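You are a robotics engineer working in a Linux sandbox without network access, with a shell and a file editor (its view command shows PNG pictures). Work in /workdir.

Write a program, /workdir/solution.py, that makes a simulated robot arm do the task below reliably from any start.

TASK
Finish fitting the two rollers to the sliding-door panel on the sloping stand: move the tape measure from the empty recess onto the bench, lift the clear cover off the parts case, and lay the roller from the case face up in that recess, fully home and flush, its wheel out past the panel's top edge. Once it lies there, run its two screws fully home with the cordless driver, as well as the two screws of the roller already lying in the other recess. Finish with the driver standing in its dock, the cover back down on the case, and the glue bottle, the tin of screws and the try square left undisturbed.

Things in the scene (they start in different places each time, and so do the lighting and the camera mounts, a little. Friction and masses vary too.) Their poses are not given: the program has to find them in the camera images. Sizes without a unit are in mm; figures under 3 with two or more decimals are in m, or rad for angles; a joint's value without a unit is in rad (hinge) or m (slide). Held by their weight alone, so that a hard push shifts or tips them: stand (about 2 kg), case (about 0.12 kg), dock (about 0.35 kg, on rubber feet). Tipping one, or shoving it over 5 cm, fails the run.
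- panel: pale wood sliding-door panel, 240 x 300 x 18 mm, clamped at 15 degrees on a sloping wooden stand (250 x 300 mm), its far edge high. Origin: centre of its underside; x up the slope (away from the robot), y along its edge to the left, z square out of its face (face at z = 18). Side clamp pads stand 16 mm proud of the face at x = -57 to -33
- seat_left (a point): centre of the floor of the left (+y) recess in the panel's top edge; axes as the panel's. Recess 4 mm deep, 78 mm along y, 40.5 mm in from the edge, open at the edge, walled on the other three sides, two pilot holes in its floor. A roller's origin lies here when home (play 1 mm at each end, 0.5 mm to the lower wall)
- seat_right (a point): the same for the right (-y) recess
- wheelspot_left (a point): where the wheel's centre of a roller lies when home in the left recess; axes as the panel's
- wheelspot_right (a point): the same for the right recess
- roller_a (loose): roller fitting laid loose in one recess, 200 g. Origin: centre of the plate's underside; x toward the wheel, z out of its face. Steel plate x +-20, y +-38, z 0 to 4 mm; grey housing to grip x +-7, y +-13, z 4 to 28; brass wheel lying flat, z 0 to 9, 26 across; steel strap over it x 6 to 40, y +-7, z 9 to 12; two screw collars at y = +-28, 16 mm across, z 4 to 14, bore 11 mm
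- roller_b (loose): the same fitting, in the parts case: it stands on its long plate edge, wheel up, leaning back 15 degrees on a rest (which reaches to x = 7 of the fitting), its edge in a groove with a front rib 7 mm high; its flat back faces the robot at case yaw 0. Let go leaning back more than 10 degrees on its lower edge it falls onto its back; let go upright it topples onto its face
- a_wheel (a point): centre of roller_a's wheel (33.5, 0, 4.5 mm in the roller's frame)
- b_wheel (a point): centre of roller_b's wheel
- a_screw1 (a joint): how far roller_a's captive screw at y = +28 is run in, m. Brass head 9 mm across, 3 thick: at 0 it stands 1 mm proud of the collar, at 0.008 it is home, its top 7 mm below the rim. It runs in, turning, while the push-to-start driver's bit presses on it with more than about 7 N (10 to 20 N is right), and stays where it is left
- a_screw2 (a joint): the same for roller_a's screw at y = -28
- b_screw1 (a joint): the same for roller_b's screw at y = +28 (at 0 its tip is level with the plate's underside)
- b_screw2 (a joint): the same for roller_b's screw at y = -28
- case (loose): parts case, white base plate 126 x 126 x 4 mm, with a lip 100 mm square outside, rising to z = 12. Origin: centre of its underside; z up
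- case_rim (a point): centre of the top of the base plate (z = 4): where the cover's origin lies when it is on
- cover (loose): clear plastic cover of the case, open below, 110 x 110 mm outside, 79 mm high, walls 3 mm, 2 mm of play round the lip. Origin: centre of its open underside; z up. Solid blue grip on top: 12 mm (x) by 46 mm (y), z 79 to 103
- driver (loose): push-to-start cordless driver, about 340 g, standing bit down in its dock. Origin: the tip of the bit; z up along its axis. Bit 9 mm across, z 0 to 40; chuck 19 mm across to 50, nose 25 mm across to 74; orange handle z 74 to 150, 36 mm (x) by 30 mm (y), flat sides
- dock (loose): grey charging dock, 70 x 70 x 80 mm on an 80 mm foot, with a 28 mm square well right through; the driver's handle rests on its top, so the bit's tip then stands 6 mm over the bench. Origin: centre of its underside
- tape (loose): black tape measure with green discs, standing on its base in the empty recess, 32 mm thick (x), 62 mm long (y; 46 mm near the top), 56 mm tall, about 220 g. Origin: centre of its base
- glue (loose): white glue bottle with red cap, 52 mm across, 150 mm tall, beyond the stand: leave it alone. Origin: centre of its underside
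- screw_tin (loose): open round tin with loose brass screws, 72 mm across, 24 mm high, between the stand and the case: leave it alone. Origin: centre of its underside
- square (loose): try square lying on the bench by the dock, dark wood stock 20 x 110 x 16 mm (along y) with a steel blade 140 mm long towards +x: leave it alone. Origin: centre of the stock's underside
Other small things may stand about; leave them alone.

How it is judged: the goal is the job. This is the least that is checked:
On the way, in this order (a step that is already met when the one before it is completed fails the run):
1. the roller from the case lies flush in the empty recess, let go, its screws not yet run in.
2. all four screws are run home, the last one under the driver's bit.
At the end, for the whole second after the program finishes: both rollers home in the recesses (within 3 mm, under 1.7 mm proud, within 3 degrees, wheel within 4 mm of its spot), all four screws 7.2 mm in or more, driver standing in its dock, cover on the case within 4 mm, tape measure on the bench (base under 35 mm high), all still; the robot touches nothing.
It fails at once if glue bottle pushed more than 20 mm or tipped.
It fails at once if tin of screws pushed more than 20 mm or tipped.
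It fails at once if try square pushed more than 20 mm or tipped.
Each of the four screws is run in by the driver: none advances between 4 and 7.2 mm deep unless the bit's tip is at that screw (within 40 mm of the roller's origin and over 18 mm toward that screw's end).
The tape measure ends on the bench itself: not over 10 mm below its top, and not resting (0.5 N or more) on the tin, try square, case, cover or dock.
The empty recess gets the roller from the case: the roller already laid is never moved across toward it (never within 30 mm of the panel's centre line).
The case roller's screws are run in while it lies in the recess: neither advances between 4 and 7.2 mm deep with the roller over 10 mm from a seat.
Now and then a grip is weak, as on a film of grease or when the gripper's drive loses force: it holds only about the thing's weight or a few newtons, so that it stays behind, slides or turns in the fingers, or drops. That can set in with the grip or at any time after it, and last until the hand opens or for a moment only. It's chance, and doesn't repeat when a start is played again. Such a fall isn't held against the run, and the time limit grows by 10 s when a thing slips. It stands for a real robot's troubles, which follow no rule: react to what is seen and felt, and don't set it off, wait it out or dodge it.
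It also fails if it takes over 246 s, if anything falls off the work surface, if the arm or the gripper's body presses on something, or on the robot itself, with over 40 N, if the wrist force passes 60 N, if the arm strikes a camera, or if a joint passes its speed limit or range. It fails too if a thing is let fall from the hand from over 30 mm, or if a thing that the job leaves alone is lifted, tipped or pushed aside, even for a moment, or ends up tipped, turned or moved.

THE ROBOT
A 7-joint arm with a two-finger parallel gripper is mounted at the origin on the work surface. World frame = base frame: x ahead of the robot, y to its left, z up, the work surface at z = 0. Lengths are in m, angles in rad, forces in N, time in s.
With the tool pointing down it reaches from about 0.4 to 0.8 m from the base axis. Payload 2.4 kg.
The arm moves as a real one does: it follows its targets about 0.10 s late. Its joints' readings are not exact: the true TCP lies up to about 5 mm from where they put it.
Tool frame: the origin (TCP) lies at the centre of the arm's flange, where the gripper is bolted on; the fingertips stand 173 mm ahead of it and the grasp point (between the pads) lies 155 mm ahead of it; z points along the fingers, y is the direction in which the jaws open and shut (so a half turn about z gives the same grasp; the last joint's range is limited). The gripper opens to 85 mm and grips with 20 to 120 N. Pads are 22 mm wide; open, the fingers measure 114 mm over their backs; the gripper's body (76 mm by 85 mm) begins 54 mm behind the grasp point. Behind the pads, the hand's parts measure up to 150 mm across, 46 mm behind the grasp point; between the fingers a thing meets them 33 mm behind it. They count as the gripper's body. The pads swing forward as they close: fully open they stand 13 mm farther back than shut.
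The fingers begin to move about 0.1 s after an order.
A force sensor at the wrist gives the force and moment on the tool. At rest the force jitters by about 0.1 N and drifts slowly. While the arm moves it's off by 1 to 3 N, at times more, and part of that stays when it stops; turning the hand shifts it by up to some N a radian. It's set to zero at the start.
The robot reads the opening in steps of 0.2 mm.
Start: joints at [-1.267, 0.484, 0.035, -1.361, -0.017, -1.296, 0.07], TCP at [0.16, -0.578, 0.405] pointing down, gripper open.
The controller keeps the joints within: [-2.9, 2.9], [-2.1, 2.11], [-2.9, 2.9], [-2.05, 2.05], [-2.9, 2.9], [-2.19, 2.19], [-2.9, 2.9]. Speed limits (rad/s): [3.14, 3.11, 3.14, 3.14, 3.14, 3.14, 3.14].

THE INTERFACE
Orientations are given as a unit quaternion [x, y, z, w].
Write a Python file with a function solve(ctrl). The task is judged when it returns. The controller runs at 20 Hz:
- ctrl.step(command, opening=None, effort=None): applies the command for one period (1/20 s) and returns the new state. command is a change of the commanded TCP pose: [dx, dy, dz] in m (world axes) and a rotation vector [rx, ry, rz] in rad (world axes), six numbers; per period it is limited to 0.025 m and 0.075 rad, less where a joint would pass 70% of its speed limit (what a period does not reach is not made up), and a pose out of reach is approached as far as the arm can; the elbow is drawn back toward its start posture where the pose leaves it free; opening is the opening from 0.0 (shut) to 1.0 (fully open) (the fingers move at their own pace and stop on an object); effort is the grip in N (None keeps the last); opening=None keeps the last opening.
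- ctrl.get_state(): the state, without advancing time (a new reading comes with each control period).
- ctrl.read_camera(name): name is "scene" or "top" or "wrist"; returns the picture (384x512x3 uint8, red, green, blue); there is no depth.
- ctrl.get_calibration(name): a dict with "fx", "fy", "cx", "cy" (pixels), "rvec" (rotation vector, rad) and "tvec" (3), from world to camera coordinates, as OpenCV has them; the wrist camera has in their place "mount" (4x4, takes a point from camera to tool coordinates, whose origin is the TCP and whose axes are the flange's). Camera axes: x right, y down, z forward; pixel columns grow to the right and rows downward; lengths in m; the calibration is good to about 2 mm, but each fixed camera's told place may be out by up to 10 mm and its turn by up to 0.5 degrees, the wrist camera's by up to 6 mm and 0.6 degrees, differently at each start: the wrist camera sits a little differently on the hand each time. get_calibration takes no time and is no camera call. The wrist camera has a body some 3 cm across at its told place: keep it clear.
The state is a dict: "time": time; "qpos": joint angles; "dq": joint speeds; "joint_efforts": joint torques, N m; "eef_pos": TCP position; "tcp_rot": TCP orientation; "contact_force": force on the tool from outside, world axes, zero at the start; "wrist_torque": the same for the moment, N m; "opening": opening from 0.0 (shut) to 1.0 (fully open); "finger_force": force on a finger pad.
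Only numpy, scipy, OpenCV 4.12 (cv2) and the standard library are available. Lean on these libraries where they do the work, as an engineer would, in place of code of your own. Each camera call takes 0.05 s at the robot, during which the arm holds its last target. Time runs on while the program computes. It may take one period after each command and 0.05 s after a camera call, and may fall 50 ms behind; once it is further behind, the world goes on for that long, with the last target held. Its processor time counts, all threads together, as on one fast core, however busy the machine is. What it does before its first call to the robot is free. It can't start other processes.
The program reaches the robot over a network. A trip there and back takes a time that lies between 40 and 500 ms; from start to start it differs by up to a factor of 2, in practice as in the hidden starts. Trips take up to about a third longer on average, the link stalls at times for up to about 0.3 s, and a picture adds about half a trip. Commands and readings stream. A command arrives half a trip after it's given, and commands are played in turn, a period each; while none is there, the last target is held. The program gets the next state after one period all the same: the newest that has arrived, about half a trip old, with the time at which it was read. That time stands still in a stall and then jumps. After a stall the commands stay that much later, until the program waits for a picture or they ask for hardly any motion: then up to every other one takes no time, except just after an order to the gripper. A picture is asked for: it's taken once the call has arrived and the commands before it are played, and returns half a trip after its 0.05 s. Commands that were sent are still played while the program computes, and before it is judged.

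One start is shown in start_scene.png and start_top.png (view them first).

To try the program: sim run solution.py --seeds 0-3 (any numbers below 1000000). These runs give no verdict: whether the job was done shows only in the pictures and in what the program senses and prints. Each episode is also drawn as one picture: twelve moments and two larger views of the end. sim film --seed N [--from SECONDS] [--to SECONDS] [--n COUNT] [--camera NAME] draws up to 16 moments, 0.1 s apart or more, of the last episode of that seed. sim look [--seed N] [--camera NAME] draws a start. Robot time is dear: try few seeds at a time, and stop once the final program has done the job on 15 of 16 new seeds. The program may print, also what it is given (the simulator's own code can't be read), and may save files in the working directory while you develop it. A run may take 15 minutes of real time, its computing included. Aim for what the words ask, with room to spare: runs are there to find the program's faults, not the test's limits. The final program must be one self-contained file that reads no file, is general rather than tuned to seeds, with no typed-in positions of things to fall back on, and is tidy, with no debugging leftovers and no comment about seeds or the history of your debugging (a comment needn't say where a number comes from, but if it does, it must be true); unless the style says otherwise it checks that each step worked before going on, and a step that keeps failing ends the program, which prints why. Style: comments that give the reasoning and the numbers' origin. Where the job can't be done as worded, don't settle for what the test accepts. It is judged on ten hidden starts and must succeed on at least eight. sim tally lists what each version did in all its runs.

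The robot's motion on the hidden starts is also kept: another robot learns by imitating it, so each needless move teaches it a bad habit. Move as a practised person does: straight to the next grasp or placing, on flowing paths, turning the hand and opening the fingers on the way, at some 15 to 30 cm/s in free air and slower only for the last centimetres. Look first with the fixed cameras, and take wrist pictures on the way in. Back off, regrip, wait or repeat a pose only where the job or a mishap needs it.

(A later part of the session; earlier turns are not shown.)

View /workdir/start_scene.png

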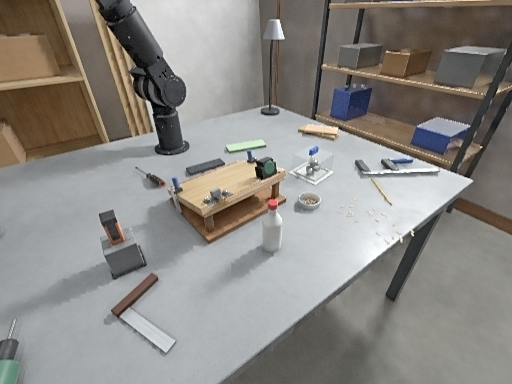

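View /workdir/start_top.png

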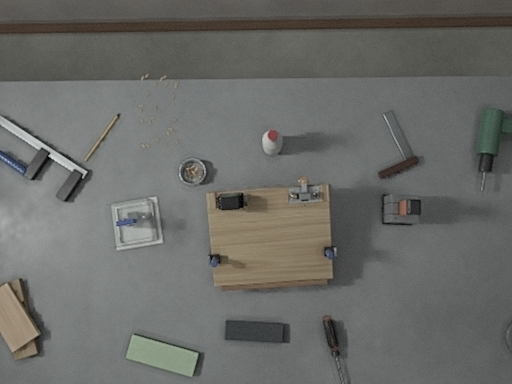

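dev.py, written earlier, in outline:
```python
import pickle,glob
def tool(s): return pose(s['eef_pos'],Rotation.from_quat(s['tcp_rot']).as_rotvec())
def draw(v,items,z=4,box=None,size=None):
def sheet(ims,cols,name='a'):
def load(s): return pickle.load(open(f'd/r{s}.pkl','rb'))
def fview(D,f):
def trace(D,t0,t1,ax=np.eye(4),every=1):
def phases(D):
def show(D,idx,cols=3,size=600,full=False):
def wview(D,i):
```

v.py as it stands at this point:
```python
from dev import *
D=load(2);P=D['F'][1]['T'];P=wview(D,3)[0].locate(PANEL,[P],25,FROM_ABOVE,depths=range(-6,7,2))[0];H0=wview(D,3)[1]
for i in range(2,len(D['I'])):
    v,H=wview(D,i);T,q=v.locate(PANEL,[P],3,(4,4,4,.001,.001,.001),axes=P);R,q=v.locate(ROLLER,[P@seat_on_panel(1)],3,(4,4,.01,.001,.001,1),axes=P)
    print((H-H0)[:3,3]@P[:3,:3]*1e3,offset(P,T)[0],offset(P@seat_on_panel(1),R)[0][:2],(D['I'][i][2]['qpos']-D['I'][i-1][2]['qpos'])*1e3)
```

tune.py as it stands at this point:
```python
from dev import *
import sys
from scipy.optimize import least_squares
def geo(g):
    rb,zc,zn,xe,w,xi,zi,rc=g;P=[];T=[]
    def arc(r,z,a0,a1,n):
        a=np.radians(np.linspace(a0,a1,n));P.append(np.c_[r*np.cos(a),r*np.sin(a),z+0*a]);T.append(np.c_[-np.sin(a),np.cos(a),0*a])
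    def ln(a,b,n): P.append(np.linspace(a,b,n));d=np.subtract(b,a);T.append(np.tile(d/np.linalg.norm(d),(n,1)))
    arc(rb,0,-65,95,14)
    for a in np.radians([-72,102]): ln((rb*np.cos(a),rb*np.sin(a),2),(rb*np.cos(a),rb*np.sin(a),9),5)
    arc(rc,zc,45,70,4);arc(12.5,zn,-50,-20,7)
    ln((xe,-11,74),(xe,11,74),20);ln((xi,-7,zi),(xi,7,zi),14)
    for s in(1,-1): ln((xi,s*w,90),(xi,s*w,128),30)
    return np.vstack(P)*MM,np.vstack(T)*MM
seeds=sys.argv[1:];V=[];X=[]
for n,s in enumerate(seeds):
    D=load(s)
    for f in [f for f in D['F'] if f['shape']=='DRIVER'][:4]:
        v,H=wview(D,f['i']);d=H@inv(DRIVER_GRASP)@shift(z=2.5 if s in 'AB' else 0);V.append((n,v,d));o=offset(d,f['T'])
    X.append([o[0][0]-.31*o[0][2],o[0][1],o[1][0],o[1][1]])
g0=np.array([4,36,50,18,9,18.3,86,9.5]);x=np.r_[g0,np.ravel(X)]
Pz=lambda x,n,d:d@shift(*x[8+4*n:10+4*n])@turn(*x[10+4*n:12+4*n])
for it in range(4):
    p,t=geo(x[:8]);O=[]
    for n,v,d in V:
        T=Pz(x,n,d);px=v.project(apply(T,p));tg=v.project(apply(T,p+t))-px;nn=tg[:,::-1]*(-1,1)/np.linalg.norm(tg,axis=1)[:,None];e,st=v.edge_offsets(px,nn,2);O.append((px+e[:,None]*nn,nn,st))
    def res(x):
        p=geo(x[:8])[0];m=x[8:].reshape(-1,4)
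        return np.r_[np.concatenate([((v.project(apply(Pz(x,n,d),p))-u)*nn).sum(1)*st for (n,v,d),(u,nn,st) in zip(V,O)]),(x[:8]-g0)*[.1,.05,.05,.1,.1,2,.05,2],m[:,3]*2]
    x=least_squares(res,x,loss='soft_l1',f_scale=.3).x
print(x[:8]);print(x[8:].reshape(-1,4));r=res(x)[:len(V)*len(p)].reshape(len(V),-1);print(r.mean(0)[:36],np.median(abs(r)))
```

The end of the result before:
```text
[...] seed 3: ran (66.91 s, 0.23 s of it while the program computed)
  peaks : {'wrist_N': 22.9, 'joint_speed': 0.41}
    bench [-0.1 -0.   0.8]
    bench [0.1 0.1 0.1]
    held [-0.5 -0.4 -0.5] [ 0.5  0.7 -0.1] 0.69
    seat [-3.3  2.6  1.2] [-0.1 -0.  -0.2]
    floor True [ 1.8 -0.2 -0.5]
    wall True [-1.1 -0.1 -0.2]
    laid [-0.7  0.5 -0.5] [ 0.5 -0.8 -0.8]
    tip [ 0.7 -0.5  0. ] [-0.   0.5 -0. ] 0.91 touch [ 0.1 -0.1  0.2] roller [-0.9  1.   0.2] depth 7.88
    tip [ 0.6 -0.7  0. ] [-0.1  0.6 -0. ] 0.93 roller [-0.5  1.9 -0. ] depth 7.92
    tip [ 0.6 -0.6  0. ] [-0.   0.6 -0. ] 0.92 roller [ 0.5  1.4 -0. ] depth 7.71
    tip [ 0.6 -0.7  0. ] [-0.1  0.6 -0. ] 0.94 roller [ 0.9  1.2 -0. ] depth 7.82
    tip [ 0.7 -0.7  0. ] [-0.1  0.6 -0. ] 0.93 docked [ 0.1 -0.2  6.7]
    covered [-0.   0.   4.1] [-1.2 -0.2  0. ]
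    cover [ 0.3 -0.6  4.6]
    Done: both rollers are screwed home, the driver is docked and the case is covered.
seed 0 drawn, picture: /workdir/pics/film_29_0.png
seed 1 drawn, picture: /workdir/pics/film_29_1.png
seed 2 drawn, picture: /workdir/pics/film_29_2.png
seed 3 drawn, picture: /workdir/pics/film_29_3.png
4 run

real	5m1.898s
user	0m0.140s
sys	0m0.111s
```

```bash
cd /workdir; export OPENBLAS_NUM_THREADS=1; cat > v.py <<'E'
from dev import *
curves(range(4));a=cv2.imread('pics/a.png')[...,::-1];ims=[]
for s,i in((1,2),(2,2),(1,6),(2,6)):
    D=load(s);fs=[f for f in D['F'] if f['i']==i];ims.append(draw(fview(D,fs[0]),[(globals()[f['shape']],f['T']) for f in fs],size=800,box=(0,0,512,384) if i==2 else (200,150,400,300)))
sheet(ims,2);b=cv2.imread('pics/a.png')[...,::-1];cv2.imwrite('pics/a.png',np.vstack([a,b])[...,::-1])
E
python3 v.py
```

View /workdir/pics/a.png

View /workdir/pics/film_29_3.png

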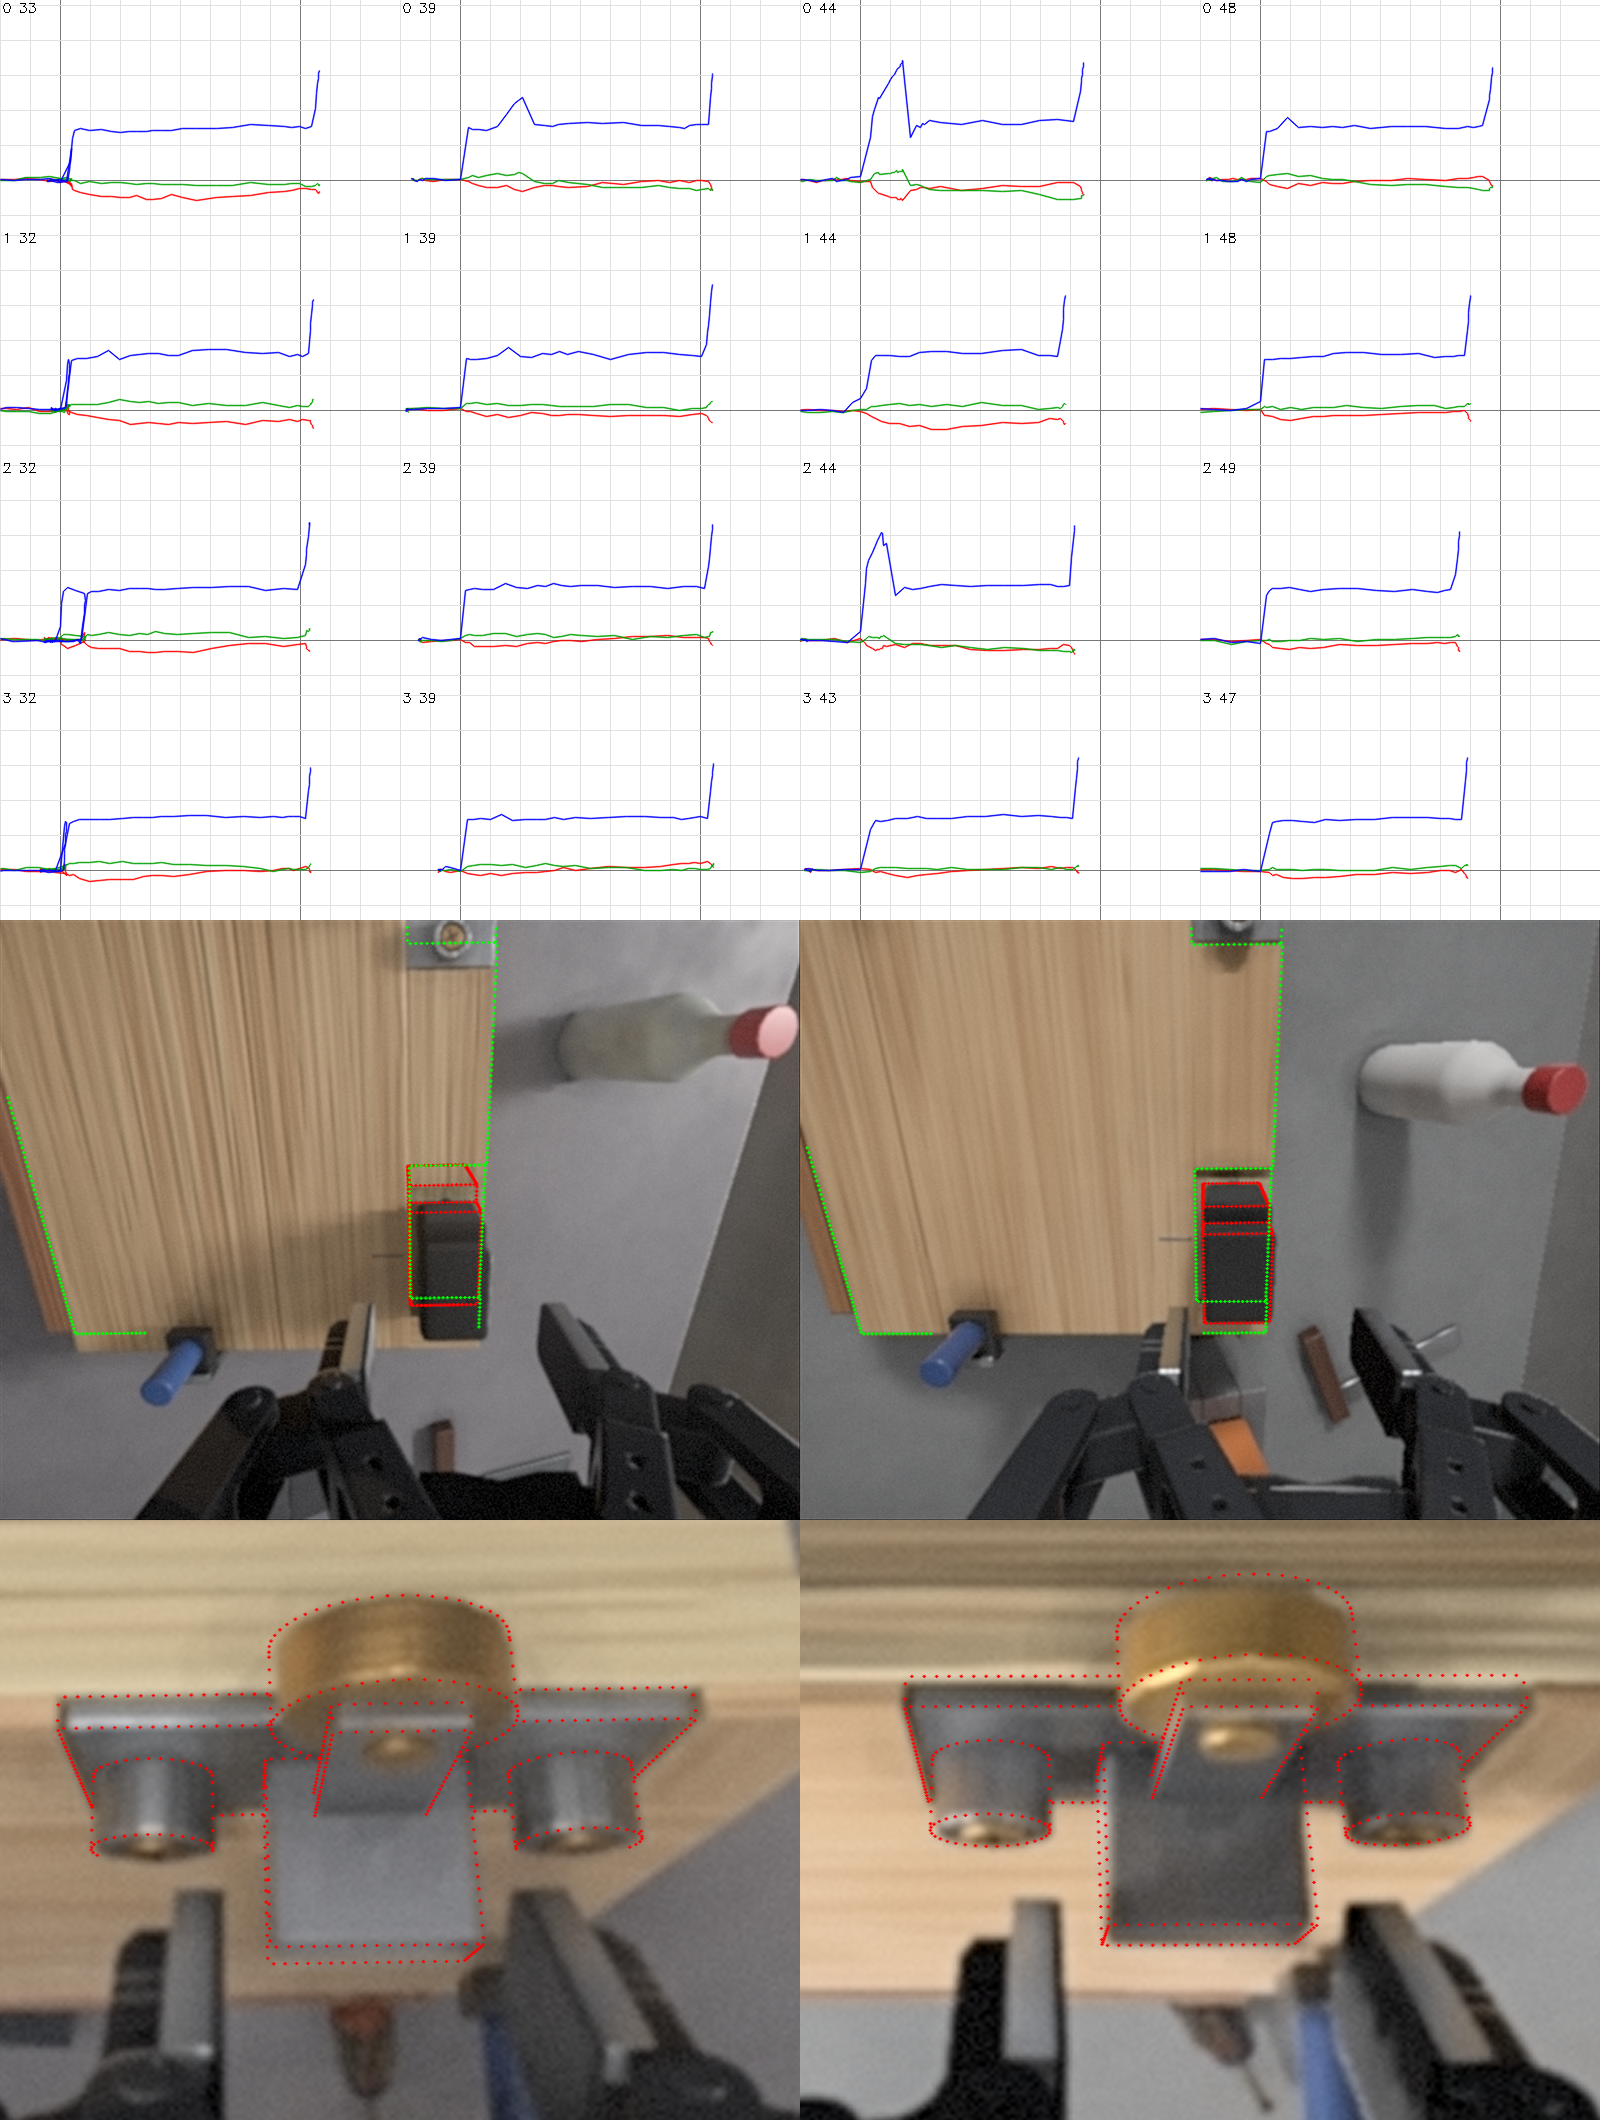

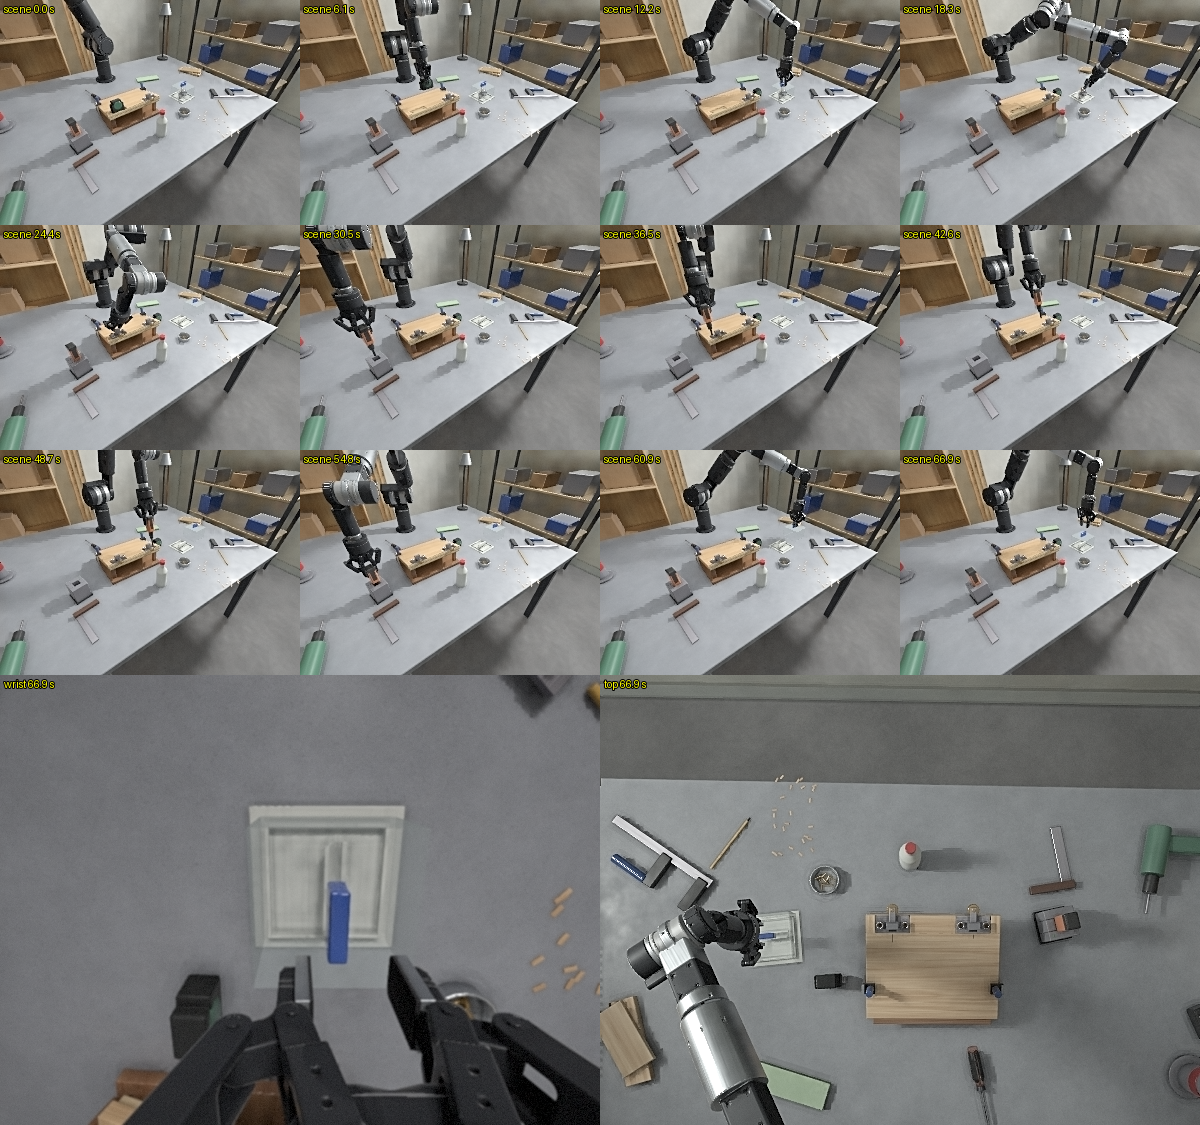

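```bash
cd /workdir; export OPENBLAS_NUM_THREADS=1; sed -i 's/g0=np.array(\[4,36,50,18,9,18.3,86,9.5\])/g0=np.array([3.75,40,54,16,8.55,17.5,90,9.5])/; s/m\[:,3\]\*2\]/m[:,3]*.01]/' tune.py; python3 tune.py 0 1 2 3
cat > tr.py <<'E'
from dev import *
def mk(g):
    hx,hy,hz,sx,sy,s0,s1,wr,w0,w1,cr,cz,px,py,pz=g
    return Shape(boxes=[(-hx,hx,-hy,hy,4,hz),(6,sx,-sy,sy,s0,s1)],cylinders=[(33.5,0,wr,w0,w1),(0,28,cr,4,cz),(0,-28,cr,4,cz)],lines=chain((px,py,pz),(-px,py,pz),(-px,-py,pz),(px,-py,pz),(px,py,pz),(px,py,0),(px,-py,0),(px,-py,pz)),hidden=[(-px,px,-py,py,0,min(pz,4))],pitch=1.5)
g=np.array([7,13,28,40,7,9,12,13,0,9,8,14,20,38,4.]);V=[]
for s in range(4):
    D=load(s)
    for f in D['F']:
        if f['shape']=='ROLLER' and f['i']<=9: V.append([fview(D,f),f['T'],f['guesses'][0]])
def sc(g):
    S=mk(g);r=[]
    for v,T,_ in V:
        p,px,n=v.outline(S,T);e,st=v.edge_offsets(px,n,2);r.append(np.mean(st*np.exp(-(e/.7)**2)))
    return np.mean(r)
for it in range(3):
    q=[]
    for x in V:
        G=x[2].copy();G[:3,3]=x[1][:3,3];x[1],a=x[0].locate(mk(g),[G],2,(3,3,3,.3,.5,1),axes=G,depths=(-2,0,2));q.append(a)
    print(np.mean(q),sc(g))
    for k in range(15):
        c=[g+np.eye(15)[k]*d for d in(0,-.2,.2,-.5,.5,-1,1)];g=max(c,key=sc)
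    print(g)
E
python3 tr.py
```

```text
[ 3.63 41.98 57.8  14.51  8.18 17.53 94.96  9.42]
[[ 0.22 -0.65 -0.44  1.56]
 [ 0.48 -0.57 -0.26  1.55]
 [ 0.11 -0.9  -0.39  1.64]
 [ 0.71 -0.65 -0.48  1.62]]
[ 0.08  0.11  0.05  0.06 -0.03 -0.07 -0.07 -0.05 -0.02  0.01  0.05  0.08  0.14  0.14  0.05  0.06  0.08  0.05  0.1   0.06  0.02 -0.03 -0.06 -0.13 -0.01 -0.   -0.07  0.04
 -0.17  0.28  0.31  0.15  0.06 -0.08 -0.33  0.36] 0.11180546335129617
0.6469604706941283 0.32724605294464904
[ 6.5 13.  28.  40.   7.   8.8 12.  12.8 -0.2  9.   8.2 14.  19.8 38.   4. ]
0.6644913962288967 0.3393805495425132
[ 6.5 13.  28.  39.8  7.   8.8 12.  12.8 -0.2  9.   8.2 13.8 19.8 38.   4. ]
0.6683515685653516 0.3403161955272302
[ 6.5 12.8 28.  39.8  7.   8.8 12.  12.8 -0.2  9.   8.2 13.8 19.8 38.   4. ]
```

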